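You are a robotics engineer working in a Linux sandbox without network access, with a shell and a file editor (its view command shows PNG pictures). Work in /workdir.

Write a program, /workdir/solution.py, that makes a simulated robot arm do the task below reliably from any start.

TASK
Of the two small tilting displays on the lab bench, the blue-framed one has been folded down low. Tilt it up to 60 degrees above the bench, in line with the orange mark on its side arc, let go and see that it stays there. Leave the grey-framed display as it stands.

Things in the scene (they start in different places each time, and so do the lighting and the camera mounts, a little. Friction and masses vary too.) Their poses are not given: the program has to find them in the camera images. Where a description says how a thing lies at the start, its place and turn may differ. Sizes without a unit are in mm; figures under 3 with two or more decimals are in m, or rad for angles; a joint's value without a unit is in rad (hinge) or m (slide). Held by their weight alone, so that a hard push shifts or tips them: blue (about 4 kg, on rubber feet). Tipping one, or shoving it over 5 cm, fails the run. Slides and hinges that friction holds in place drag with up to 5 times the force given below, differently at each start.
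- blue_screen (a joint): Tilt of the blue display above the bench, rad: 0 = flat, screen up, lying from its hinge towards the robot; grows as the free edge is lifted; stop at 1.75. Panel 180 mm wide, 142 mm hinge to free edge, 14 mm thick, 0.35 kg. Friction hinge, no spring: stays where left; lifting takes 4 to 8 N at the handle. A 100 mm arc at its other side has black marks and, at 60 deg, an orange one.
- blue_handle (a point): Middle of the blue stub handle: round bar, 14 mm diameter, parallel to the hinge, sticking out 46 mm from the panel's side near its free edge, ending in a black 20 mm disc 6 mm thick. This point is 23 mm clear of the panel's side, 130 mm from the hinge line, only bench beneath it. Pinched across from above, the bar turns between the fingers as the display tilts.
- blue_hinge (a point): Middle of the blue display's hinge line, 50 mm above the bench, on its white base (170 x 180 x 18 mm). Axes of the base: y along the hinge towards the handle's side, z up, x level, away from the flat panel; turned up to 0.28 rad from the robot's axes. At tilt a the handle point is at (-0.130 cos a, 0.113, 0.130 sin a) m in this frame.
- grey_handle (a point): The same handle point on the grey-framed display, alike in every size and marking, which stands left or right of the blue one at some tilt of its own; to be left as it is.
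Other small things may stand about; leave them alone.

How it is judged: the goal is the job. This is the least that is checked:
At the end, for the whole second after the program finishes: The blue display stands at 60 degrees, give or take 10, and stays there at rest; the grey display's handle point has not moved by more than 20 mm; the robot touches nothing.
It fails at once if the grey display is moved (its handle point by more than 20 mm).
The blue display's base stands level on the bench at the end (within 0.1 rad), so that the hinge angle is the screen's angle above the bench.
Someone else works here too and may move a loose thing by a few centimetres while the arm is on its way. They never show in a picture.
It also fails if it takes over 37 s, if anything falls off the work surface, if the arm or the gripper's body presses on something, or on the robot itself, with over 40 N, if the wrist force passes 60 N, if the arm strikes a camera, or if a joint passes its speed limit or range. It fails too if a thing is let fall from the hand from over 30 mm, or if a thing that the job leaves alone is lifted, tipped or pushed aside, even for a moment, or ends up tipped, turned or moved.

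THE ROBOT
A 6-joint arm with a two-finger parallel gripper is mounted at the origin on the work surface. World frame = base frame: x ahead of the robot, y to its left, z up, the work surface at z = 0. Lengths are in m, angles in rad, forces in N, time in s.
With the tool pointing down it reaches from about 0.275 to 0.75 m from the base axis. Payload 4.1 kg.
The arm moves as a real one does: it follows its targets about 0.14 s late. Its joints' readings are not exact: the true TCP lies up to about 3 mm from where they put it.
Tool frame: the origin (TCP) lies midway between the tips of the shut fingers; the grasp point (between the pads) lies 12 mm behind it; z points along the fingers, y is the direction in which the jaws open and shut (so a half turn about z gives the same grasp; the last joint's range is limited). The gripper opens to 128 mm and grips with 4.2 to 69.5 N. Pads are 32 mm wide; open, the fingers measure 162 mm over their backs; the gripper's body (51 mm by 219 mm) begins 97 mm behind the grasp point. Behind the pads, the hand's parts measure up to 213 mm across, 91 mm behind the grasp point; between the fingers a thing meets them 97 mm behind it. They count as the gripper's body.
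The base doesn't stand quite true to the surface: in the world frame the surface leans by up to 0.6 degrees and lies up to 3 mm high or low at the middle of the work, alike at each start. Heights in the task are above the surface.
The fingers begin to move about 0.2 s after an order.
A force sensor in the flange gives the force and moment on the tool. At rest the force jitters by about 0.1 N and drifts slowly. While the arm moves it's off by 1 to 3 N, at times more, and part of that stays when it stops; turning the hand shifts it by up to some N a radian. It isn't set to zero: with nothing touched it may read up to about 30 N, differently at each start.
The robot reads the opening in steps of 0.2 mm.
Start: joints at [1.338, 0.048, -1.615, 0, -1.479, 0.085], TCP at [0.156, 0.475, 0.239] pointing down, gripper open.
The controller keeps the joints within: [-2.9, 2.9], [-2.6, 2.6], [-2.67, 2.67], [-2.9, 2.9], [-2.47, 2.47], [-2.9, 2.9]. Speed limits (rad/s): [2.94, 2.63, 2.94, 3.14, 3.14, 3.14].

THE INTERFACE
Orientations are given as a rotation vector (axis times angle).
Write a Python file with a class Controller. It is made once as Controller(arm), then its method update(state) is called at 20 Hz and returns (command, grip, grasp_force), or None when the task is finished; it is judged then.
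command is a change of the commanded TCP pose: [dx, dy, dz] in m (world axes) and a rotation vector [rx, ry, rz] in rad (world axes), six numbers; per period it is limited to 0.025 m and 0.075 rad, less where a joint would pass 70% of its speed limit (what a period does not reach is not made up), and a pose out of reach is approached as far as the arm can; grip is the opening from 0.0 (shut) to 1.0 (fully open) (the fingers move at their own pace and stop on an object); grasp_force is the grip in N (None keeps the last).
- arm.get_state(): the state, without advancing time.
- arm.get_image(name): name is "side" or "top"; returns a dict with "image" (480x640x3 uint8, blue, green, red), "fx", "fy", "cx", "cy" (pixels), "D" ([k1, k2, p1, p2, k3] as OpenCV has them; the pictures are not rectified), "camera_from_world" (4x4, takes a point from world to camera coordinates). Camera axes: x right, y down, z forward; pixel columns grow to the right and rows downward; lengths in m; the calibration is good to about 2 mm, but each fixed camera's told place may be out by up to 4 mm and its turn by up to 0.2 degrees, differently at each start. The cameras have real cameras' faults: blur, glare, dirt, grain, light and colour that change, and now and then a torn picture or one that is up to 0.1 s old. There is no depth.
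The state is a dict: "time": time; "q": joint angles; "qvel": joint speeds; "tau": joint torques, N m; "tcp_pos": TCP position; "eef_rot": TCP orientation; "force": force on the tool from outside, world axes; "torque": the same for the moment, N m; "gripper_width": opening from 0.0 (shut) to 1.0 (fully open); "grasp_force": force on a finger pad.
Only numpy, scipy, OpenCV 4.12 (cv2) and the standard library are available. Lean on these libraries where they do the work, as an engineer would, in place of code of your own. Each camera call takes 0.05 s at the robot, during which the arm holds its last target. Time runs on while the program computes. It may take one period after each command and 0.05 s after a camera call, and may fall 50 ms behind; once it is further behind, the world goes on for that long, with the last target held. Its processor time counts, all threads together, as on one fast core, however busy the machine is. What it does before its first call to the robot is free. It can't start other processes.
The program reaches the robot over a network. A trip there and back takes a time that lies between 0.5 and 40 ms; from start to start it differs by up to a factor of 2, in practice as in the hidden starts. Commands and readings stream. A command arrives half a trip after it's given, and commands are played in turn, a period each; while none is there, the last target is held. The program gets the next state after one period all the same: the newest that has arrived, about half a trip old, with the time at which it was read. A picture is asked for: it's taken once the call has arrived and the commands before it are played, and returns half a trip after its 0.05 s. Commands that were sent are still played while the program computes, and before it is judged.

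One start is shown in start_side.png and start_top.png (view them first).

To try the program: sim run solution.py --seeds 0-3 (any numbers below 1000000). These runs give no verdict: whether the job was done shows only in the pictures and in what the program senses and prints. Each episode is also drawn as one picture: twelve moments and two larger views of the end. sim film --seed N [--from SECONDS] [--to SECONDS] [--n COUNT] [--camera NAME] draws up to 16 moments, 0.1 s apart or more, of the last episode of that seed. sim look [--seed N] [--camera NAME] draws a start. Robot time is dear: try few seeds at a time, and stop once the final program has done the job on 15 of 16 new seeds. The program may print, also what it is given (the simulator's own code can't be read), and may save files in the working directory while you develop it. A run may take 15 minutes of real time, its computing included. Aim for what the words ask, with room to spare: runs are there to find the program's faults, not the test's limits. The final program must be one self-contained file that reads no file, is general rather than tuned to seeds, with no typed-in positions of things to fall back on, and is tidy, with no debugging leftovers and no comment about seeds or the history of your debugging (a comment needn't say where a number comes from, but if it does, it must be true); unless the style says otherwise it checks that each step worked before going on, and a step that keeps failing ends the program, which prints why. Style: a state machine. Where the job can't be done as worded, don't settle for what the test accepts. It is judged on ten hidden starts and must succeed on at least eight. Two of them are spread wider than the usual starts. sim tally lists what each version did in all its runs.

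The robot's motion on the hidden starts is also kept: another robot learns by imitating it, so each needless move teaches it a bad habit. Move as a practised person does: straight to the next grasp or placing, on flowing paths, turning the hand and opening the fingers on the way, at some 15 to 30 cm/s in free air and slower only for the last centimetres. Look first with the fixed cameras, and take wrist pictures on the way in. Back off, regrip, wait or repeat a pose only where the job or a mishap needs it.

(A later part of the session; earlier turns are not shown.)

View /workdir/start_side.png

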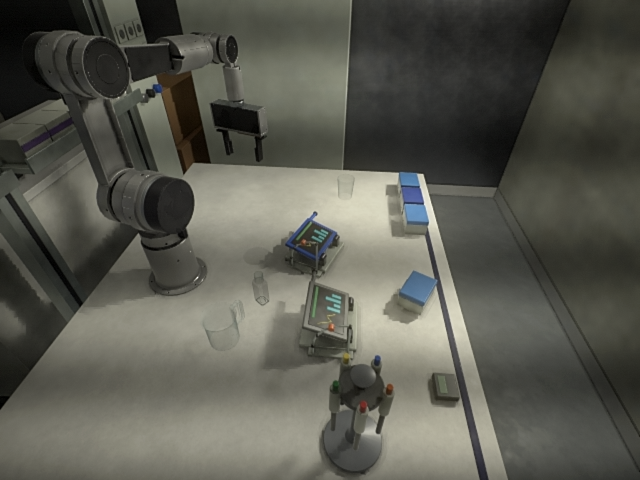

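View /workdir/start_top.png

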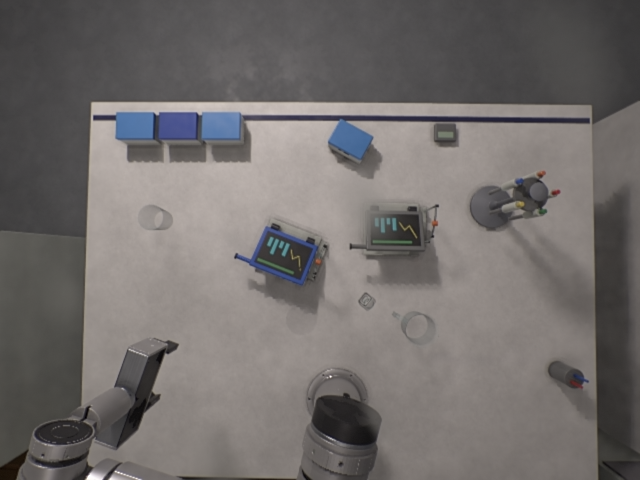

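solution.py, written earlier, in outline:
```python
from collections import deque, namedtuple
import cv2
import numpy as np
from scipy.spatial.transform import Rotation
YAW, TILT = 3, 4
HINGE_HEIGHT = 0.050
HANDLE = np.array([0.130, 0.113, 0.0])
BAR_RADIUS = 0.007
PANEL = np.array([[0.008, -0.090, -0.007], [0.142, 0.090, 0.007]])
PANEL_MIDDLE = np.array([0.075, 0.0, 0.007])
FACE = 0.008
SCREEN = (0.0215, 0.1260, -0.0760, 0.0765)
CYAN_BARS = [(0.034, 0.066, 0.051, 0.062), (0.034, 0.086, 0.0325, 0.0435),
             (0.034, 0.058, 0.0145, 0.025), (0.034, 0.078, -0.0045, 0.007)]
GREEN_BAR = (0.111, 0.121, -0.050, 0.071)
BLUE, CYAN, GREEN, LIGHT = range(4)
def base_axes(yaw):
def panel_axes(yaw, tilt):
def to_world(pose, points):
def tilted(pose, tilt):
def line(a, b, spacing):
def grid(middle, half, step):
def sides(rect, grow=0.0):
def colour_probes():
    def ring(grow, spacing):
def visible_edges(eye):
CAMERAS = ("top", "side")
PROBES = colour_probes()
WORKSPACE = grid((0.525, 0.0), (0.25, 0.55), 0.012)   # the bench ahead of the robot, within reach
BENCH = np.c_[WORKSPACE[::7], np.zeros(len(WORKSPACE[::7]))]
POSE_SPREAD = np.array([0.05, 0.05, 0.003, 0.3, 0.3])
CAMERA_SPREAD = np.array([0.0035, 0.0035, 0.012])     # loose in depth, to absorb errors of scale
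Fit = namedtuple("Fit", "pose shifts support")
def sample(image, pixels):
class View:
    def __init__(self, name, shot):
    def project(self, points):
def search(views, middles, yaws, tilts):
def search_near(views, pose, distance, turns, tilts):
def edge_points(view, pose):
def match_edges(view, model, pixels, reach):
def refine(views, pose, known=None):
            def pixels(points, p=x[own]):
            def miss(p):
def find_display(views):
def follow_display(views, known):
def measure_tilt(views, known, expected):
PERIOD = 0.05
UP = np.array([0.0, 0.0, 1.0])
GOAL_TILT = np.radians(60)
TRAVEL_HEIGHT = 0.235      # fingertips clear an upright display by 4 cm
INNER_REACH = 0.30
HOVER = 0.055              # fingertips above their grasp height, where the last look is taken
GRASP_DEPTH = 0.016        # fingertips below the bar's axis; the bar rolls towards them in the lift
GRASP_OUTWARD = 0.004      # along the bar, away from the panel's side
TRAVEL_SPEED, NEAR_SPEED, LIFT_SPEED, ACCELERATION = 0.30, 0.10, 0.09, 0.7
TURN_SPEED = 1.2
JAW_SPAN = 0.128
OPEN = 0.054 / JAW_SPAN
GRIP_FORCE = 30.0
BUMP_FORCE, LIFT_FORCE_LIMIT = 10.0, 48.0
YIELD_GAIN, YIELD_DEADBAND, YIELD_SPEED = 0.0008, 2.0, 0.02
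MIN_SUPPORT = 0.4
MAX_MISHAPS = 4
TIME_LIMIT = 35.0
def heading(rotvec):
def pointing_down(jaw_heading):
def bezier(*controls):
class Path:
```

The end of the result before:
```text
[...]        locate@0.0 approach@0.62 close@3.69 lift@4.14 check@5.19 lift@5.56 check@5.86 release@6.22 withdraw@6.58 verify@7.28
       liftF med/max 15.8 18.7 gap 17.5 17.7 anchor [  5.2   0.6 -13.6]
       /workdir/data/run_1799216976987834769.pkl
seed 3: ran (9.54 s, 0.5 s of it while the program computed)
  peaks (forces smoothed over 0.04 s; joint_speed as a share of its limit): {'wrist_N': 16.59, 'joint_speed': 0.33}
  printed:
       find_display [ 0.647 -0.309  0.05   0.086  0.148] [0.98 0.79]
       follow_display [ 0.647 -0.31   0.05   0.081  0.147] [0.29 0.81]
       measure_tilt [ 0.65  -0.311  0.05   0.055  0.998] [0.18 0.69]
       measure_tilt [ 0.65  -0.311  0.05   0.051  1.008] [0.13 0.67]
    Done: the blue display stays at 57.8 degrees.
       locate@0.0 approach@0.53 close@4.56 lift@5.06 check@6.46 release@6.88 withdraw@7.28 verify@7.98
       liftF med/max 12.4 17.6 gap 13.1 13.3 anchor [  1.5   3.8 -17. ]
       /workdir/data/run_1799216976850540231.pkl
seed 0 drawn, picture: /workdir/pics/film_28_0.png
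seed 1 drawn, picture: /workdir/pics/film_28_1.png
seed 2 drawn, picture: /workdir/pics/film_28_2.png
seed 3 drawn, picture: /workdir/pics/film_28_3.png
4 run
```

```bash
cd /workdir; cat > pl.py <<'E'
import pickle,sys,numpy as np
from solution import *
for f in sys.argv[1:]:
    d=pickle.load(open(f,'rb'));p=d['fits'][1][1][0];B=base_axes(p[3]);print(f,p.round(3))
    for n,st,c,z in d['log']:
        if n in('close','lift','check','release'):
            r=B@(st['tcp_pos']+[0,0,.016]-p[:3]);a=np.arctan2(r[2],-r[0]);F=st['force']-z
            print(n[:5],round(st['time'],2),'a %.2f R %.1f y %.1f'%(a,np.hypot(r[0],r[2])*1e3,r[1]*1e3),'Fxyz',(B@F).round(1),'rad,tan',(panel_axes(p[3],a)@F)[[0,2]].round(1),'gap %.1f g %.0f'%(st['gripper_width']*128,st['grasp_force']))
E
python3 pl.py data/run_1799216982209861631.pkl data/run_1799216976850540231.pkl
```

View /workdir/pics/film_28_1.png

```text
data/run_1799216982209861631.pkl [ 0.538 -0.25   0.047  0.449  0.101]
close 4.58 a 0.14 R 132.0 y 117.3 Fxyz [-0.1 -0.1  0.1] rad,tan [0.1 0.1] gap 54.1 g 0
close 4.62 a 0.12 R 131.6 y 117.4 Fxyz [-0.2 -0.  -0.2] rad,tan [ 0.2 -0.2] gap 54.1 g 0
close 4.67 a 0.11 R 131.6 y 117.6 Fxyz [-0.3  0.1 -0.2] rad,tan [ 0.3 -0.2] gap 54.1 g 0
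close 4.72 a 0.10 R 131.4 y 117.5 Fxyz [0.1 0.2 0.2] rad,tan [-0.1  0.2] gap 54.1 g 0
close 4.78 a 0.10 R 131.1 y 117.2 Fxyz [0.1 0.  0.4] rad,tan [-0.1  0.4] gap 52.5 g 0
close 4.83 a 0.10 R 130.9 y 116.9 Fxyz [ 0.1  0.  -0.2] rad,tan [-0.1 -0.2] gap 45.6 g 0
close 4.88 a 0.10 R 130.7 y 116.6 Fxyz [-0.  -0.1  0.2] rad,tan [0.  0.2] gap 36.1 g 0
close 4.92 a 0.11 R 130.6 y 116.5 Fxyz [-0.3 -0.1 -0.1] rad,tan [ 0.3 -0.1] gap 26.0 g 0
close 4.97 a 0.11 R 130.7 y 116.5 Fxyz [-5.2 -1.8 -0.8] rad,tan [ 5.1 -1.3] gap 17.5 g 30
lift 5.03 a 0.11 R 130.8 y 116.5 Fxyz [-4.8  0.4 -0.8] rad,tan [ 4.7 -1.3] gap 17.3 g 30
lift 5.08 a 0.11 R 130.8 y 116.5 Fxyz [-4.6  0.4 -0.6] rad,tan [ 4.5 -1.1] gap 17.0 g 30
lift 5.12 a 0.11 R 130.8 y 116.5 Fxyz [-3.8 -0.8 -1.3] rad,tan [ 3.7 -1.7] gap 17.0 g 30
lift 5.17 a 0.11 R 130.8 y 116.5 Fxyz [ -1.2  -4.9 -11. ] rad,tan [  0. -11.] gap 17.0 g 30
lift 5.22 a 0.12 R 130.9 y 116.5 Fxyz [  3.5  -6.8 -12.9] rad,tan [ -5.  -12.4] gap 17.3 g 30
lift 5.28 a 0.14 R 130.9 y 116.6 Fxyz [  5.5  -6.9 -14.9] rad,tan [ -7.5 -14. ] gap 17.3 g 30
lift 5.33 a 0.17 R 130.8 y 116.5 Fxyz [  4.3  -5.7 -16.3] rad,tan [ -6.9 -15.3] gap 17.3 g 30
lift 5.38 a 0.20 R 130.8 y 116.6 Fxyz [  3.5  -3.7 -17.5] rad,tan [ -6.9 -16.5] gap 17.3 g 31
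lift 5.42 a 0.24 R 130.6 y 116.6 Fxyz [  2.3  -2.3 -17.3] rad,tan [ -6.2 -16.3] gap 17.3 g 31
lift 5.47 a 0.27 R 130.6 y 116.7 Fxyz [  1.   -1.5 -17. ] rad,tan [ -5.5 -16.1] gap 17.3 g 31
lift 5.53 a 0.31 R 130.5 y 116.7 Fxyz [ -1.1  -1.5 -15. ] rad,tan [ -3.5 -14.6] gap 17.3 g 31
lift 5.58 a 0.34 R 130.4 y 116.7 Fxyz [ -4.4  -1.7 -14.5] rad,tan [ -0.7 -15.1] gap 17.5 g 31
lift 5.62 a 0.38 R 130.2 y 116.8 Fxyz [ -4.4   0.3 -14.5] rad,tan [ -1.2 -15.1] gap 17.5 g 31
lift 5.67 a 0.41 R 130.0 y 116.9 Fxyz [ -4.4   1.6 -14.5] rad,tan [ -1.7 -15.1] gap 17.5 g 31
lift 5.72 a 0.45 R 129.8 y 116.9 Fxyz [ -4.9   2.2 -14.6] rad,tan [ -1.8 -15.3] gap 17.5 g 31
lift 5.78 a 0.48 R 129.6 y 116.9 Fxyz [ -5.    3.  -14.6] rad,tan [ -2.3 -15.3] gap 17.7 g 31
lift 5.83 a 0.52 R 129.4 y 116.9 Fxyz [ -5.    3.  -14.5] rad,tan [ -2.8 -15. ] gap 17.7 g 31
lift 5.88 a 0.55 R 129.3 y 116.9 Fxyz [ -4.9   3.1 -14.9] rad,tan [ -3.6 -15.3] gap 17.7 g 30
lift 5.92 a 0.59 R 129.2 y 116.9 Fxyz [ -4.8   3.7 -15.7] rad,tan [ -4.7 -15.7] gap 17.7 g 30
lift 5.97 a 0.62 R 129.1 y 116.9 Fxyz [ -5.3   3.8 -14.5] rad,tan [ -4.1 -14.8] gap 17.9 g 30
lift 6.03 a 0.66 R 129.0 y 116.8 Fxyz [ -4.    2.6 -15.9] rad,tan [ -6.5 -15. ] gap 17.9 g 30
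lift 6.08 a 0.70 R 128.9 y 116.8 Fxyz [ -3.5   2.4 -14.9] rad,tan [ -6.9 -13.7] gap 17.9 g 30
lift 6.12 a 0.73 R 128.6 y 116.6 Fxyz [ -3.6   2.5 -16.2] rad,tan [ -8.1 -14.5] gap 17.9 g 30
lift 6.17 a 0.77 R 128.3 y 116.5 Fxyz [ -3.7   2.4 -16. ] rad,tan [ -8.5 -14.1] gap 17.9 g 30
lift 6.22 a 0.80 R 128.0 y 116.4 Fxyz [ -3.2   1.8 -16.1] rad,tan [ -9.4 -13.5] gap 18.2 g 30
lift 6.28 a 0.84 R 127.6 y 116.3 Fxyz [ -3.8   0.6 -16.1] rad,tan [ -9.4 -13.6] gap 18.2 g 30
lift 6.33 a 0.87 R 127.2 y 116.2 Fxyz [ -2.9   0.3 -17.5] rad,tan [-11.5 -13.5] gap 18.2 g 30
lift 6.38 a 0.91 R 126.8 y 116.2 Fxyz [ -3.6  -0.1 -17.5] rad,tan [-11.6 -13.6] gap 18.2 g 30
lift 6.42 a 0.94 R 126.4 y 116.2 Fxyz [ -2.1   0.  -16.9] rad,tan [-12.5 -11.6] gap 18.2 g 30
lift 6.47 a 0.98 R 126.0 y 116.2 Fxyz [ -1.9  -0.6 -17.7] rad,tan [-13.6 -11.4] gap 18.2 g 30
check 6.53 a 1.01 R 125.6 y 116.1 Fxyz [ -2.   -0.5 -16.9] rad,tan [-13.2 -10.7] gap 18.2 g 30
check 6.58 a 1.03 R 125.1 y 116.0 Fxyz [ -2.8  -0.  -16.8] rad,tan [-13. -11.] gap 18.4 g 30
check 6.62 a 1.05 R 124.6 y 116.0 Fxyz [ -1.9  -0.8 -17.2] rad,tan [-14.  -10.2] gap 18.4 g 30
check 6.67 a 1.06 R 124.2 y 116.1 Fxyz [ -2.3  -1.8 -17.9] rad,tan [-14.5 -10.8] gap 18.2 g 30
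lift 6.99 a 1.05 R 124.4 y 116.2 Fxyz [ -0.2  -7.1 -21.7] rad,tan [-18.7 -10.9] gap 18.4 g 30
lift 7.04 a 1.05 R 124.4 y 116.2 Fxyz [ -0.2  -7.1 -21.6] rad,tan [-18.6 -10.9] gap 18.4 g 30
lift 7.09 a 1.05 R 124.4 y 116.1 Fxyz [ -0.3  -7.1 -21.6] rad,tan [-18.7 -11. ] gap 18.4 g 30
lift 7.14 a 1.06 R 124.5 y 116.1 Fxyz [ -1.   -4.  -19.8] rad,tan [-16.8 -10.6] gap 18.4 g 30
lift 7.19 a 1.07 R 124.6 y 116.2 Fxyz [ -2.7  -4.7 -20.8] rad,tan [-16.9 -12.5] gap 18.4 g 30
lift 7.24 a 1.09 R 124.8 y 116.2 Fxyz [ -3.5  -2.  -19.5] rad,tan [-15.6 -12.2] gap 18.4 g 30
lift 7.29 a 1.12 R 125.1 y 116.0 Fxyz [ -4.5   0.  -17.4] rad,tan [-13.7 -11.7] gap 18.4 g 30
check 7.34 a 1.15 R 125.1 y 115.3 Fxyz [ -4.    2.2 -15.9] rad,tan [-12.9 -10.2] gap 18.4 g 30
check 7.39 a 1.19 R 124.9 y 114.5 Fxyz [ -4.    1.9 -15.4] rad,tan [-12.7  -9.5] gap 18.4 g 31
check 7.44 a 1.21 R 124.3 y 114.1 Fxyz [ -4.2   3.9 -14.1] rad,tan [-11.7  -8.9] gap 18.4 g 31
check 7.49 a 1.21 R 123.7 y 114.3 Fxyz [ -4.8   4.8 -13.9] rad,tan [-11.4  -9.3] gap 18.6 g 31
lift 7.68 a 1.21 R 123.2 y 114.8 Fxyz [ -3.5   0.  -16.7] rad,tan [-14.4  -9.1] gap 18.6 g 31
lift 7.73 a 1.21 R 123.4 y 114.7 Fxyz [ -3.6  -0.2 -17.2] rad,tan [-14.8  -9.4] gap 18.6 g 31
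lift 7.78 a 1.21 R 123.5 y 114.6 Fxyz [ -3.7  -1.3 -17.7] rad,tan [-15.3  -9.6] gap 18.6 g 31
lift 7.83 a 1.22 R 123.7 y 114.5 Fxyz [ -4.7  -0.1 -17.1] rad,tan [-14.4 -10.4] gap 18.6 g 31
check 7.88 a 1.23 R 124.0 y 114.5 Fxyz [ -4.9  -0.5 -18.2] rad,tan [-15.5 -10.7] gap 18.6 g 31
check 7.93 a 1.25 R 124.6 y 114.3 Fxyz [ -5.6   2.2 -15.7] rad,tan [-13.1 -10.3] gap 18.6 g 30
check 7.98 a 1.27 R 125.0 y 113.8 Fxyz [ -5.3   3.4 -14.7] rad,tan [-12.4  -9.5] gap 18.6 g 30
check 8.03 a 1.29 R 125.1 y 113.2 Fxyz [ -4.9   4.1 -14.1] rad,tan [-12.2  -8.6] gap 18.6 g 31
relea 8.22 a 1.29 R 124.5 y 113.3 Fxyz [ -5.    4.6 -13.5] rad,tan [-11.6  -8.5] gap 18.9 g 31
relea 8.28 a 1.29 R 124.5 y 113.3 Fxyz [ -4.8   4.8 -14. ] rad,tan [-12.1  -8.4] gap 18.9 g 31
relea 8.32 a 1.29 R 124.5 y 113.3 Fxyz [ -4.3   4.7 -13.6] rad,tan [-11.9  -7.9] gap 18.9 g 31
relea 8.38 a 1.29 R 124.5 y 113.3 Fxyz [ -4.7   4.8 -13.7] rad,tan [-11.9  -8.2] gap 18.9 g 31
relea 8.43 a 1.30 R 124.7 y 113.0 Fxyz [-0.8  0.7 -1. ] rad,tan [-0.8 -1.1] gap 20.2 g 0
relea 8.47 a 1.30 R 124.9 y 112.4 Fxyz [-0.1 -0.4 -0.6] rad,tan [-0.5 -0.2] gap 27.4 g 0
relea 8.53 a 1.31 R 125.3 y 112.0 Fxyz [-0.3  0.  -0.3] rad,tan [-0.2 -0.4] gap 36.6 g 0
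data/run_1799216976850540231.pkl [ 0.647 -0.31   0.05   0.081  0.147]
close 4.56 a 0.19 R 132.7 y 117.2 Fxyz [-0.   0.1 -0.3] rad,tan [-0.  -0.3] gap 54.1 g 0
close 4.61 a 0.17 R 132.1 y 117.2 Fxyz [ 0.2 -0.1  0.2] rad,tan [-0.2  0.3] gap 54.1 g 0
close 4.66 a 0.15 R 131.8 y 117.2 Fxyz [-0.2  0.1 -0.1] rad,tan [ 0.2 -0.1] gap 54.1 g 0
close 4.71 a 0.14 R 131.6 y 117.1 Fxyz [ 0.   0.1 -0.2] rad,tan [-0.  -0.2] gap 54.1 g 0
close 4.76 a 0.14 R 131.2 y 117.0 Fxyz [0.  0.  0.3] rad,tan [0.  0.3] gap 53.2 g 0
close 4.81 a 0.14 R 130.9 y 116.9 Fxyz [ 0.  -0.1  0.1] rad,tan [-0.   0.1] gap 46.9 g 0
close 4.86 a 0.15 R 130.7 y 116.8 Fxyz [-0.2  0.   0.3] rad,tan [0.2 0.2] gap 37.7 g 0
close 4.91 a 0.15 R 130.6 y 116.7 Fxyz [-0.5  0.2  0. ] rad,tan [ 0.5 -0.1] gap 27.6 g 0
close 4.96 a 0.15 R 130.5 y 116.7 Fxyz [-0.3 -0.3  0. ] rad,tan [0.3 0. ] gap 17.3 g 0
close 5.01 a 0.15 R 130.6 y 116.7 Fxyz [-3.2 -1.  -2.1] rad,tan [ 2.9 -2.5] gap 13.1 g 30
lift 5.06 a 0.15 R 130.6 y 116.7 Fxyz [-3.1 -0.8 -1.8] rad,tan [ 2.8 -2.3] gap 13.1 g 30
lift 5.11 a 0.15 R 130.6 y 116.7 Fxyz [-3.3 -1.1 -1.6] rad,tan [ 3.  -2.1] gap 13.1 g 30
lift 5.16 a 0.15 R 130.6 y 116.7 Fxyz [-3.1 -1.1 -1.9] rad,tan [ 2.8 -2.4] gap 13.1 g 30
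lift 5.21 a 0.15 R 130.6 y 116.7 Fxyz [ 0.1 -3.6 -8.4] rad,tan [-1.4 -8.2] gap 13.1 g 30
lift 5.26 a 0.16 R 130.7 y 116.7 Fxyz [  4.5  -6.  -12. ] rad,tan [ -6.3 -11.2] gap 13.1 g 30
lift 5.31 a 0.17 R 130.7 y 116.7 Fxyz [  6.2  -6.6 -14.2] rad,tan [ -8.6 -12.9] gap 13.1 g 30
lift 5.36 a 0.20 R 130.6 y 116.7 Fxyz [  6.2  -5.8 -15.5] rad,tan [ -9.1 -13.9] gap 13.1 g 30
lift 5.41 a 0.23 R 130.5 y 116.7 Fxyz [  4.8  -3.6 -15.3] rad,tan [ -8.2 -13.8] gap 13.1 g 30
lift 5.46 a 0.27 R 130.4 y 116.7 Fxyz [  2.8  -2.2 -14.1] rad,tan [ -6.5 -12.8] gap 13.3 g 30
lift 5.51 a 0.31 R 130.4 y 116.8 Fxyz [  1.3  -1.4 -14.8] rad,tan [ -5.7 -13.7] gap 13.3 g 30
lift 5.56 a 0.34 R 130.3 y 116.8 Fxyz [ -0.3  -0.4 -13.6] rad,tan [ -4.3 -12.9] gap 13.3 g 30
lift 5.61 a 0.38 R 130.3 y 116.8 Fxyz [ -3.    0.1 -12.6] rad,tan [ -1.9 -12.8] gap 13.3 g 30
lift 5.66 a 0.41 R 130.3 y 116.8 Fxyz [ -5.7   1.  -10.9] rad,tan [  0.8 -12.3] gap 13.3 g 30
lift 5.71 a 0.45 R 130.2 y 116.9 Fxyz [-7.6  2.1 -9.1] rad,tan [  2.9 -11.5] gap 13.3 g 30
lift 5.76 a 0.49 R 130.1 y 116.9 Fxyz [-6.5  2.7 -9.8] rad,tan [  1.2 -11.7] gap 13.3 g 30
lift 5.81 a 0.52 R 130.0 y 116.9 Fxyz [ -7.    2.4 -10.4] rad,tan [  0.9 -12.5] gap 13.3 g 30
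lift 5.86 a 0.55 R 129.9 y 116.9 Fxyz [ -7.3   2.3 -10.4] rad,tan [  0.7 -12.7] gap 13.3 g 30
lift 5.91 a 0.59 R 129.9 y 117.0 Fxyz [ -8.    2.7 -10.3] rad,tan [  1. -13.] gap 13.3 g 30
lift 5.96 a 0.62 R 129.9 y 117.0 Fxyz [-7.2  2.2 -9.8] rad,tan [  0.1 -12.2] gap 13.3 g 30
lift 6.01 a 0.66 R 129.9 y 117.1 Fxyz [ -7.9   2.6 -10. ] rad,tan [  0.1 -12.7] gap 13.3 g 30
lift 6.06 a 0.69 R 129.9 y 117.1 Fxyz [-7.9  2.1 -9.1] rad,tan [  0.3 -12.1] gap 13.3 g 30
lift 6.11 a 0.73 R 129.9 y 117.1 Fxyz [-7.5  2.3 -8.9] rad,tan [ -0.3 -11.6] gap 13.3 g 30
lift 6.16 a 0.76 R 129.8 y 117.1 Fxyz [-7.6  1.8 -9.3] rad,tan [ -1. -12.] gap 13.3 g 30
lift 6.21 a 0.80 R 129.8 y 117.1 Fxyz [-8.1  1.6 -9.1] rad,tan [ -0.8 -12.1] gap 13.3 g 30
lift 6.26 a 0.83 R 129.8 y 117.1 Fxyz [-7.8  2.8 -9.1] rad,tan [ -1.5 -11.9] gap 13.3 g 30
lift 6.31 a 0.87 R 129.8 y 117.2 Fxyz [-8.3  2.5 -9.1] rad,tan [ -1.6 -12.2] gap 13.3 g 30
lift 6.36 a 0.90 R 129.8 y 117.2 Fxyz [-8.   2.3 -9.3] rad,tan [ -2.3 -12. ] gap 13.3 g 30
lift 6.41 a 0.93 R 129.8 y 117.2 Fxyz [-8.   2.5 -7.9] rad,tan [ -1.6 -11.2] gap 13.3 g 30
check 6.46 a 0.97 R 129.7 y 117.2 Fxyz [-8.9  2.2 -6.8] rad,tan [ -0.5 -11.2] gap 13.3 g 30
check 6.51 a 1.00 R 129.6 y 117.1 Fxyz [-9.8  2.8 -4.8] rad,tan [  1.3 -10.9] gap 13.3 g 30
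check 6.56 a 1.02 R 129.5 y 117.1 Fxyz [-10.6   3.4  -3.1] rad,tan [  2.8 -10.6] gap 13.3 g 30
check 6.61 a 1.04 R 129.3 y 117.1 Fxyz [-11.2   3.5  -1.3] rad,tan [  4.5 -10.3] gap 13.3 g 30
relea 6.88 a 1.04 R 129.3 y 117.1 Fxyz [-8.6 -0.3 -5.3] rad,tan [ -0.2 -10.1] gap 13.3 g 30
relea 6.93 a 1.04 R 129.3 y 117.1 Fxyz [-8.4 -0.  -5. ] rad,tan [-0.1 -9.8] gap 13.3 g 30
relea 6.98 a 1.04 R 129.3 y 117.1 Fxyz [-8.6  0.1 -5.3] rad,tan [ -0.2 -10.1] gap 13.3 g 30
relea 7.03 a 1.04 R 129.3 y 117.1 Fxyz [-8.8 -0.2 -5.5] rad,tan [ -0.3 -10.4] gap 13.3 g 30
relea 7.08 a 1.04 R 129.3 y 117.1 Fxyz [-5.5  2.1 -0.2] rad,tan [ 2.6 -4.9] gap 14.3 g 3
relea 7.13 a 1.06 R 128.8 y 116.6 Fxyz [ 0.5 -0.3 -1.1] rad,tan [-1.2 -0.1] gap 20.5 g 0
relea 7.18 a 1.06 R 128.7 y 116.4 Fxyz [ 0.2 -0.1 -0.4] rad,tan [-0.5  0. ] gap 29.7 g 0
relea 7.23 a 1.06 R 128.9 y 116.4 Fxyz [-0.1 -0.5 -0. ] rad,tan [ 0.  -0.1] gap 39.6 g 0
```

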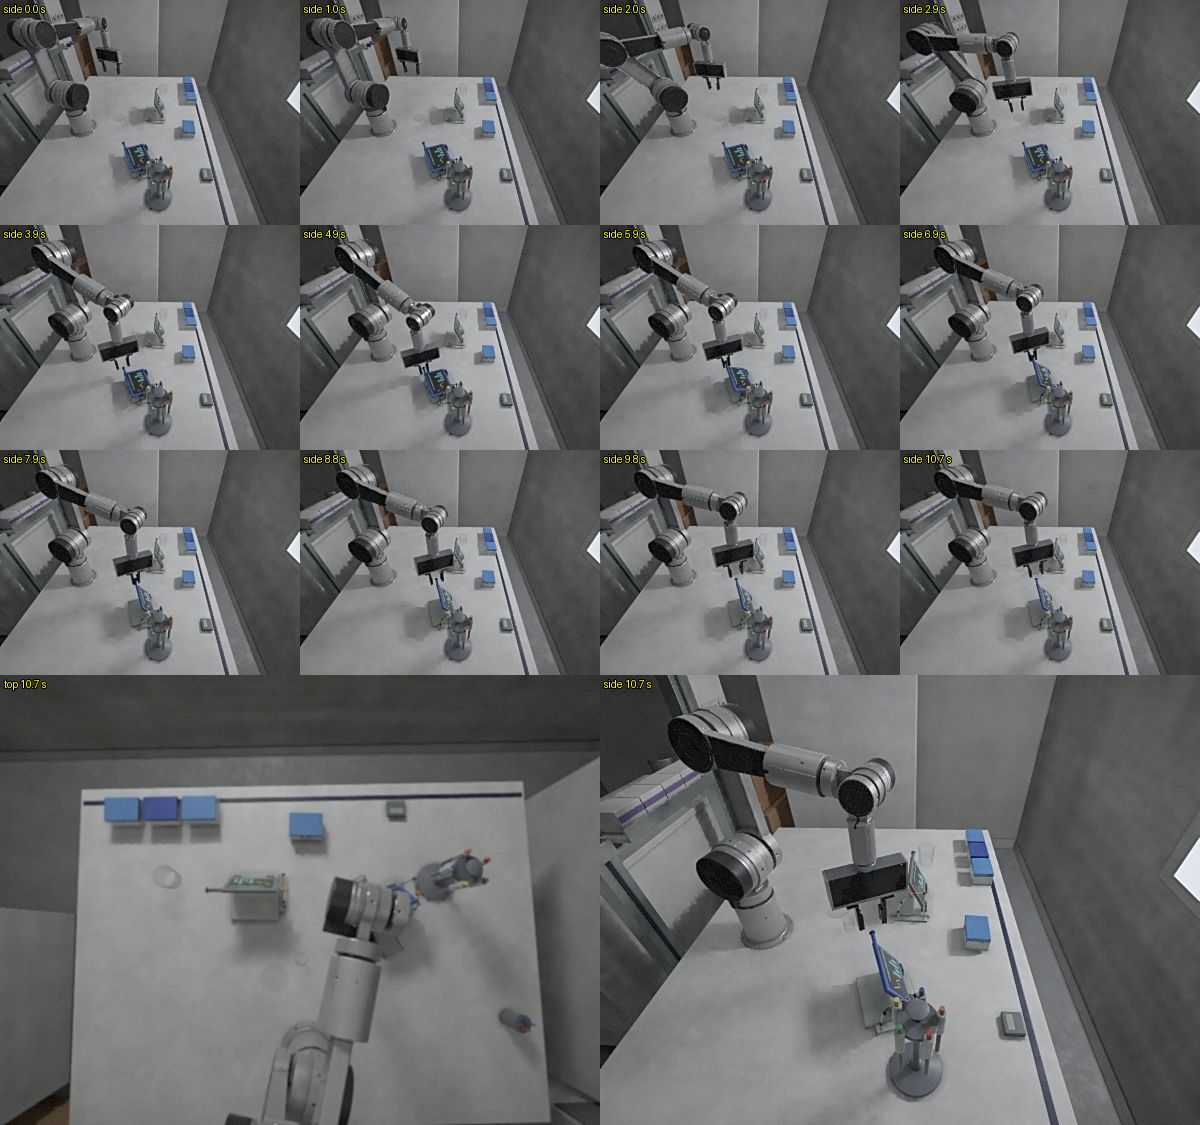

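```bash
cd /workdir; cat > probe_tail.py <<'E'

_D=Controller
class Controller(_D):
    probed=False
    def close(s):
        global GRIP_FORCE
        if s.probed: return super().close()
        s.grip=0.026/JAW_SPAN; ey=base_axes(s.fit.pose[YAW])[1]
        if s.elapsed<0.6:
            s.force_zero=np.mean(list(s.forces)[-3:],axis=0); s.p0=s.position.copy(); s.t0=s.state['tcp_pos']; return
        if s.load()@ey>4 or s.elapsed>3.5:
            print('   TOUCH at v=',round(1e3*(s.state['tcp_pos']-s.fit.pose[:3])@ey,1))
            s.position=s.position+ey*((s.state['tcp_pos']-s.position)@ey+0.005); s.probed=True; s.grip=0; GRIP_FORCE=12.; s.enter(s.close)
        else: s.position=s.position-ey*0.0004
    def check(s):
        if s.elapsed>0.2:
            measure_tilt(s.look(), s.fit, GOAL_TILT); s.step=None
E
cat solution.py devtail.py probe_tail.py > probe.py; sim run probe.py --seeds 0-5 | tee /tmp/o.txt; for f in $(grep -o '/workdir/data/run.*pkl' /tmp/o.txt); do python3 pl.py $f | grep -v close | awk 'NR%3==1'; done
```

```text
seed 0: ran (8.45 s)
  peaks (forces smoothed over 0.04 s; joint_speed as a share of its limit): {'wrist_N': 15.41, 'joint_speed': 0.23}
  printed:
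       find_display [ 0.676  0.219  0.049 -0.089  0.566] [0.68 0.72]
       follow_display [ 0.677  0.219  0.049 -0.089  0.565] [0.59 0.68]
       TOUCH at v= 101.9
       measure_tilt [ 0.679  0.218  0.049 -0.114  1.001] [0.26 0.51]
       locate@0.0 approach@0.2 close@2.97 lift@6.02 check@6.82
       liftF med/max 11.2 16.3 gap 13.6 13.6 anchor [  0.3  -6.1 -16.8]
       /workdir/data/run_1799217058568217202.pkl
seed 1: ran (10.4 s, 0.06 s of it while the program computed)
  peaks (forces smoothed over 0.04 s; joint_speed as a share of its limit): {'wrist_N': 14.96, 'joint_speed': 0.46}
  printed:
       find_display [ 0.538 -0.25   0.047  0.453  0.104] [0.99 0.85]
       follow_display [ 0.538 -0.25   0.047  0.449  0.102] [0.63 0.85]
       TOUCH at v= 100.5
       measure_tilt [ 0.537 -0.248  0.047  0.451  1.04 ] [0.26 0.5 ]
       locate@0.0 approach@0.18 close@4.04 lift@7.24 check@8.74
       liftF med/max 11.5 15.0 gap 12.4 13.6 anchor [  4.   -5.6 -16.2]
       /workdir/data/run_1799217063420520724.pkl
seed 2: ran (9.0 s)
  peaks (forces smoothed over 0.04 s; joint_speed as a share of its limit): {'wrist_N': 14.23, 'joint_speed': 0.21}
  printed:
       find_display [ 0.625  0.056  0.05  -0.718  0.419] [0.98 0.88]
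       follow_display [ 0.625  0.056  0.05  -0.719  0.419] [0.95 0.87]
       TOUCH at v= 102.1
       measure_tilt [ 0.626  0.052  0.05  -0.739  0.986] [0.58 0.81]
       locate@0.0 approach@0.2 close@3.27 lift@6.32 check@7.37
       liftF med/max 10.4 15.1 gap 13.6 13.6 anchor [ -2.4  -4.6 -16.9]
       /workdir/data/run_1799217060201186987.pkl
seed 3: ran (9.62 s, 0.16 s of it while the program computed)
  peaks (forces smoothed over 0.04 s; joint_speed as a share of its limit): {'wrist_N': 16.34, 'joint_speed': 0.33}
  printed:
       find_display [ 0.647 -0.309  0.05   0.086  0.148] [0.98 0.79]
       follow_display [ 0.647 -0.31   0.05   0.085  0.148] [0.29 0.8 ]
       TOUCH at v= 108.5
       measure_tilt [ 0.647 -0.309  0.05   0.074  1.051] [0.12 0.6 ]
       locate@0.0 approach@0.21 close@4.23 lift@6.48 check@7.88
       liftF med/max 11.5 16.1 gap 13.3 13.6 anchor [  2.7   0.3 -17. ]
       /workdir/data/run_1799217058520738411.pkl
seed 4: ran (8.43 s)
  peaks (forces smoothed over 0.04 s; joint_speed as a share of its limit): {'wrist_N': 15.01, 'joint_speed': 0.32}
  printed:
       find_display [0.663 0.242 0.049 0.159 0.381] [0.92 0.64]
       follow_display [0.663 0.242 0.049 0.159 0.377] [0.96 0.64]
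       TOUCH at v= 103.2
       measure_tilt [0.667 0.242 0.049 0.125 0.943] [0.55 0.29]
       locate@0.0 approach@0.19 close@2.85 lift@5.7 check@6.8
       liftF med/max 10.2 14.6 gap 13.8 13.6 anchor [  2.2  -4.5 -16.9]
       /workdir/data/run_1799217073768223966.pkl
seed 5: ran (8.62 s)
  peaks (forces smoothed over 0.04 s; joint_speed as a share of its limit): {'wrist_N': 16.48, 'joint_speed': 0.23}
  printed:
       find_display [ 0.665 -0.129  0.05  -0.314  0.596] [0.91 0.86]
       follow_display [ 0.665 -0.129  0.05  -0.314  0.595] [0.8  0.84]
       TOUCH at v= 105.3
       measure_tilt [ 0.667 -0.13   0.05  -0.325  0.99 ] [0.51 0.87]
       locate@0.0 approach@0.21 close@3.63 lift@6.23 check@6.98
       liftF med/max 10.7 17.3 gap 13.8 13.6 anchor [  0.5  -3.1 -17.4]
       /workdir/data/run_1799217073608957977.pkl
seed 0 drawn, picture: /workdir/pics/film_34_0.png
seed 1 drawn, picture: /workdir/pics/film_34_1.png
seed 2 drawn, picture: /workdir/pics/film_34_2.png
seed 3 drawn, picture: /workdir/pics/film_34_3.png
seed 4 drawn, picture: /workdir/pics/film_34_4.png
seed 5 drawn, picture: /workdir/pics/film_34_5.png
6 run
/workdir/data/run_1799217058568217202.pkl [ 0.677  0.219  0.049 -0.089  0.565]
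lift 6.12 a 0.57 R 129.8 y 106.9 Fxyz [-1.4 -0.6  5.4] rad,tan [4.1 3.8] gap 13.6 g 12
lift 6.27 a 0.59 R 130.4 y 106.5 Fxyz [  1.3   3.2 -15.9] rad,tan [ -9.9 -12.5] gap 13.6 g 12
lift 6.42 a 0.69 R 130.7 y 106.6 Fxyz [-7.3 -0.9 -9. ] rad,tan [ -0.2 -11.6] gap 13.6 g 12
lift 6.57 a 0.81 R 129.9 y 107.0 Fxyz [-8.6 -1.2 -7.3] rad,tan [  0.6 -11.3] gap 13.6 g 12
lift 6.72 a 0.90 R 129.8 y 107.1 Fxyz [-9.6 -0.4 -4.8] rad,tan [  2.1 -10.6] gap 13.6 g 12
check 6.87 a 1.00 R 129.9 y 107.1 Fxyz [-10.3  -2.4  -2.3] rad,tan [ 3.6 -9.9] gap 13.6 g 12
/workdir/data/run_1799217063420520724.pkl [ 0.538 -0.25   0.047  0.449  0.102]
lift 7.34 a 0.10 R 130.7 y 105.6 Fxyz [ 0.9  0.8 -4.4] rad,tan [-1.4 -4.3] gap 12.4 g 12
lift 7.49 a 0.13 R 130.7 y 105.8 Fxyz [  5.   -5.4 -13.1] rad,tan [ -6.7 -12.3] gap 12.4 g 12
lift 7.64 a 0.24 R 130.3 y 105.7 Fxyz [  1.6  -1.  -12.4] rad,tan [ -4.4 -11.7] gap 12.4 g 12
lift 7.79 a 0.35 R 130.1 y 105.7 Fxyz [ -3.    1.6 -10.4] rad,tan [ -0.7 -10.8] gap 12.4 g 12
lift 7.94 a 0.45 R 130.0 y 105.7 Fxyz [-5.3  2.2 -9.2] rad,tan [  0.8 -10.6] gap 12.7 g 12
lift 8.09 a 0.55 R 130.0 y 105.8 Fxyz [-6.5  2.7 -9. ] rad,tan [  0.8 -11.1] gap 12.9 g 13
lift 8.24 a 0.66 R 130.1 y 105.9 Fxyz [-6.5  4.1 -9.4] rad,tan [ -0.6 -11.4] gap 13.1 g 13
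lift 8.39 a 0.76 R 130.3 y 105.9 Fxyz [-7.4  3.3 -7.4] rad,tan [  0.2 -10.5] gap 13.3 g 12
lift 8.54 a 0.87 R 130.6 y 106.0 Fxyz [-9.5  3.9 -5.3] rad,tan [  2.1 -10.6] gap 13.6 g 12
lift 8.69 a 0.97 R 131.0 y 106.2 Fxyz [-12.    4.3  -0.7] rad,tan [  6.3 -10.3] gap 13.6 g 12
check 8.84 a 1.03 R 131.2 y 106.3 Fxyz [-13.2   5.9   4.4] rad,tan [10.5 -9.1] gap 13.6 g 12
/workdir/data/run_1799217060201186987.pkl [ 0.625  0.056  0.05  -0.719  0.419]
lift 6.42 a 0.42 R 129.3 y 107.5 Fxyz [ 4.6  3.7 -1.1] rad,tan [-4.6  0.9] gap 13.6 g 12
lift 6.57 a 0.44 R 130.2 y 106.4 Fxyz [  0.3   6.7 -13.5] rad,tan [ -6.  -12.1] gap 13.6 g 12
lift 6.72 a 0.53 R 130.4 y 106.3 Fxyz [ -3.3   2.8 -11.4] rad,tan [ -2.9 -11.5] gap 13.6 g 12
lift 6.87 a 0.65 R 130.0 y 106.7 Fxyz [-5.  -1.7 -8.6] rad,tan [-1.2 -9.8] gap 13.6 g 12
lift 7.02 a 0.75 R 129.5 y 107.0 Fxyz [-6.3 -0.1 -7.9] rad,tan [ -0.8 -10.1] gap 13.6 g 12
lift 7.17 a 0.85 R 129.4 y 107.1 Fxyz [-7.2 -0.1 -7.3] rad,tan [ -0.8 -10.2] gap 13.6 g 12
lift 7.32 a 0.96 R 129.4 y 107.2 Fxyz [-8.4 -2.2 -6.2] rad,tan [ -0.3 -10.5] gap 13.6 g 12
check 7.47 a 1.03 R 129.0 y 107.4 Fxyz [-7.6 -2.5 -5. ] rad,tan [-0.4 -9.1] gap 13.8 g 12
/workdir/data/run_1799217058520738411.pkl [ 0.647 -0.31   0.05   0.085  0.148]
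lift 6.58 a 0.15 R 130.2 y 113.2 Fxyz [ 0.9 -2.1 -7.4] rad,tan [-2.  -7.2] gap 13.3 g 12
lift 6.73 a 0.17 R 130.2 y 113.2 Fxyz [  7.4  -5.3 -13.3] rad,tan [ -9.5 -11.8] gap 13.3 g 13
lift 6.88 a 0.27 R 129.6 y 113.2 Fxyz [  4.2  -1.  -13.6] rad,tan [ -7.7 -12. ] gap 13.1 g 13
lift 7.03 a 0.38 R 128.8 y 113.2 Fxyz [  2.   -0.2 -13.8] rad,tan [ -7.  -12.1] gap 12.9 g 13
lift 7.18 a 0.49 R 128.4 y 113.3 Fxyz [ -2.8   1.2 -10.9] rad,tan [ -2.7 -10.9] gap 13.1 g 13
lift 7.33 a 0.59 R 128.3 y 113.4 Fxyz [-9.1  0.5 -6.7] rad,tan [  3.8 -10.6] gap 13.3 g 12
lift 7.48 a 0.70 R 128.3 y 113.4 Fxyz [-9.6  1.5 -5.3] rad,tan [  4.  -10.2] gap 13.6 g 12
lift 7.63 a 0.80 R 128.5 y 113.5 Fxyz [-9.7  2.5 -3.8] rad,tan [ 4.  -9.6] gap 13.6 g 12
lift 7.78 a 0.91 R 128.7 y 113.5 Fxyz [-11.4   2.1  -1.7] rad,tan [  5.7 -10. ] gap 13.6 g 12
check 7.93 a 1.01 R 129.0 y 113.6 Fxyz [-12.7   4.7   3.3] rad,tan [ 9.5 -9. ] gap 13.6 g 12
/workdir/data/run_1799217073768223966.pkl [0.663 0.242 0.049 0.159 0.377]
lift 5.8 a 0.39 R 128.8 y 107.5 Fxyz [ 5.1 -1.3  2.2] rad,tan [-3.8  4. ] gap 13.8 g 12
lift 5.95 a 0.40 R 130.5 y 107.3 Fxyz [  3.9  -1.2 -14.1] rad,tan [ -9.1 -11.4] gap 13.8 g 12
lift 6.1 a 0.49 R 130.8 y 107.5 Fxyz [-4.7 -2.  -9.2] rad,tan [ -0.2 -10.3] gap 13.8 g 12
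lift 6.25 a 0.61 R 129.3 y 108.4 Fxyz [-6.3 -0.8 -7.6] rad,tan [ 0.7 -9.8] gap 13.8 g 12
lift 6.4 a 0.72 R 129.3 y 108.7 Fxyz [-7.2 -0.1 -6.6] rad,tan [ 1.1 -9.7] gap 13.6 g 12
lift 6.55 a 0.82 R 129.4 y 108.8 Fxyz [-7.6  0.5 -6.2] rad,tan [ 0.6 -9.8] gap 13.6 g 12
lift 6.7 a 0.92 R 129.4 y 108.9 Fxyz [-8.5  0.3 -5.5] rad,tan [  0.7 -10.1] gap 13.6 g 12
check 6.85 a 1.02 R 129.1 y 109.0 Fxyz [-9.8 -0.4 -2.3] rad,tan [ 3.2 -9.5] gap 13.6 g 12
/workdir/data/run_1799217073608957977.pkl [ 0.665 -0.129  0.05  -0.314  0.595]
lift 6.33 a 0.60 R 129.3 y 109.9 Fxyz [ 4.2 -1.7  1. ] rad,tan [-2.9  3.2] gap 13.8 g 12
lift 6.48 a 0.62 R 130.6 y 109.8 Fxyz [  4.3  -1.7 -16.7] rad,tan [-13.2 -11.1] gap 13.8 g 12
lift 6.63 a 0.71 R 130.6 y 110.0 Fxyz [-7.5 -2.6 -7.2] rad,tan [  1.  -10.4] gap 13.8 g 12
lift 6.78 a 0.83 R 128.9 y 110.8 Fxyz [-8.3 -1.1 -6. ] rad,tan [  1.1 -10.2] gap 13.6 g 12
lift 6.93 a 0.93 R 128.9 y 110.9 Fxyz [-9.8 -0.2 -4.4] rad,tan [  2.4 -10.5] gap 13.6 g 12
check 7.08 a 1.02 R 128.7 y 110.9 Fxyz [-10.8  -2.4  -1. ] rad,tan [ 4.8 -9.7] gap 13.6 g 12
```

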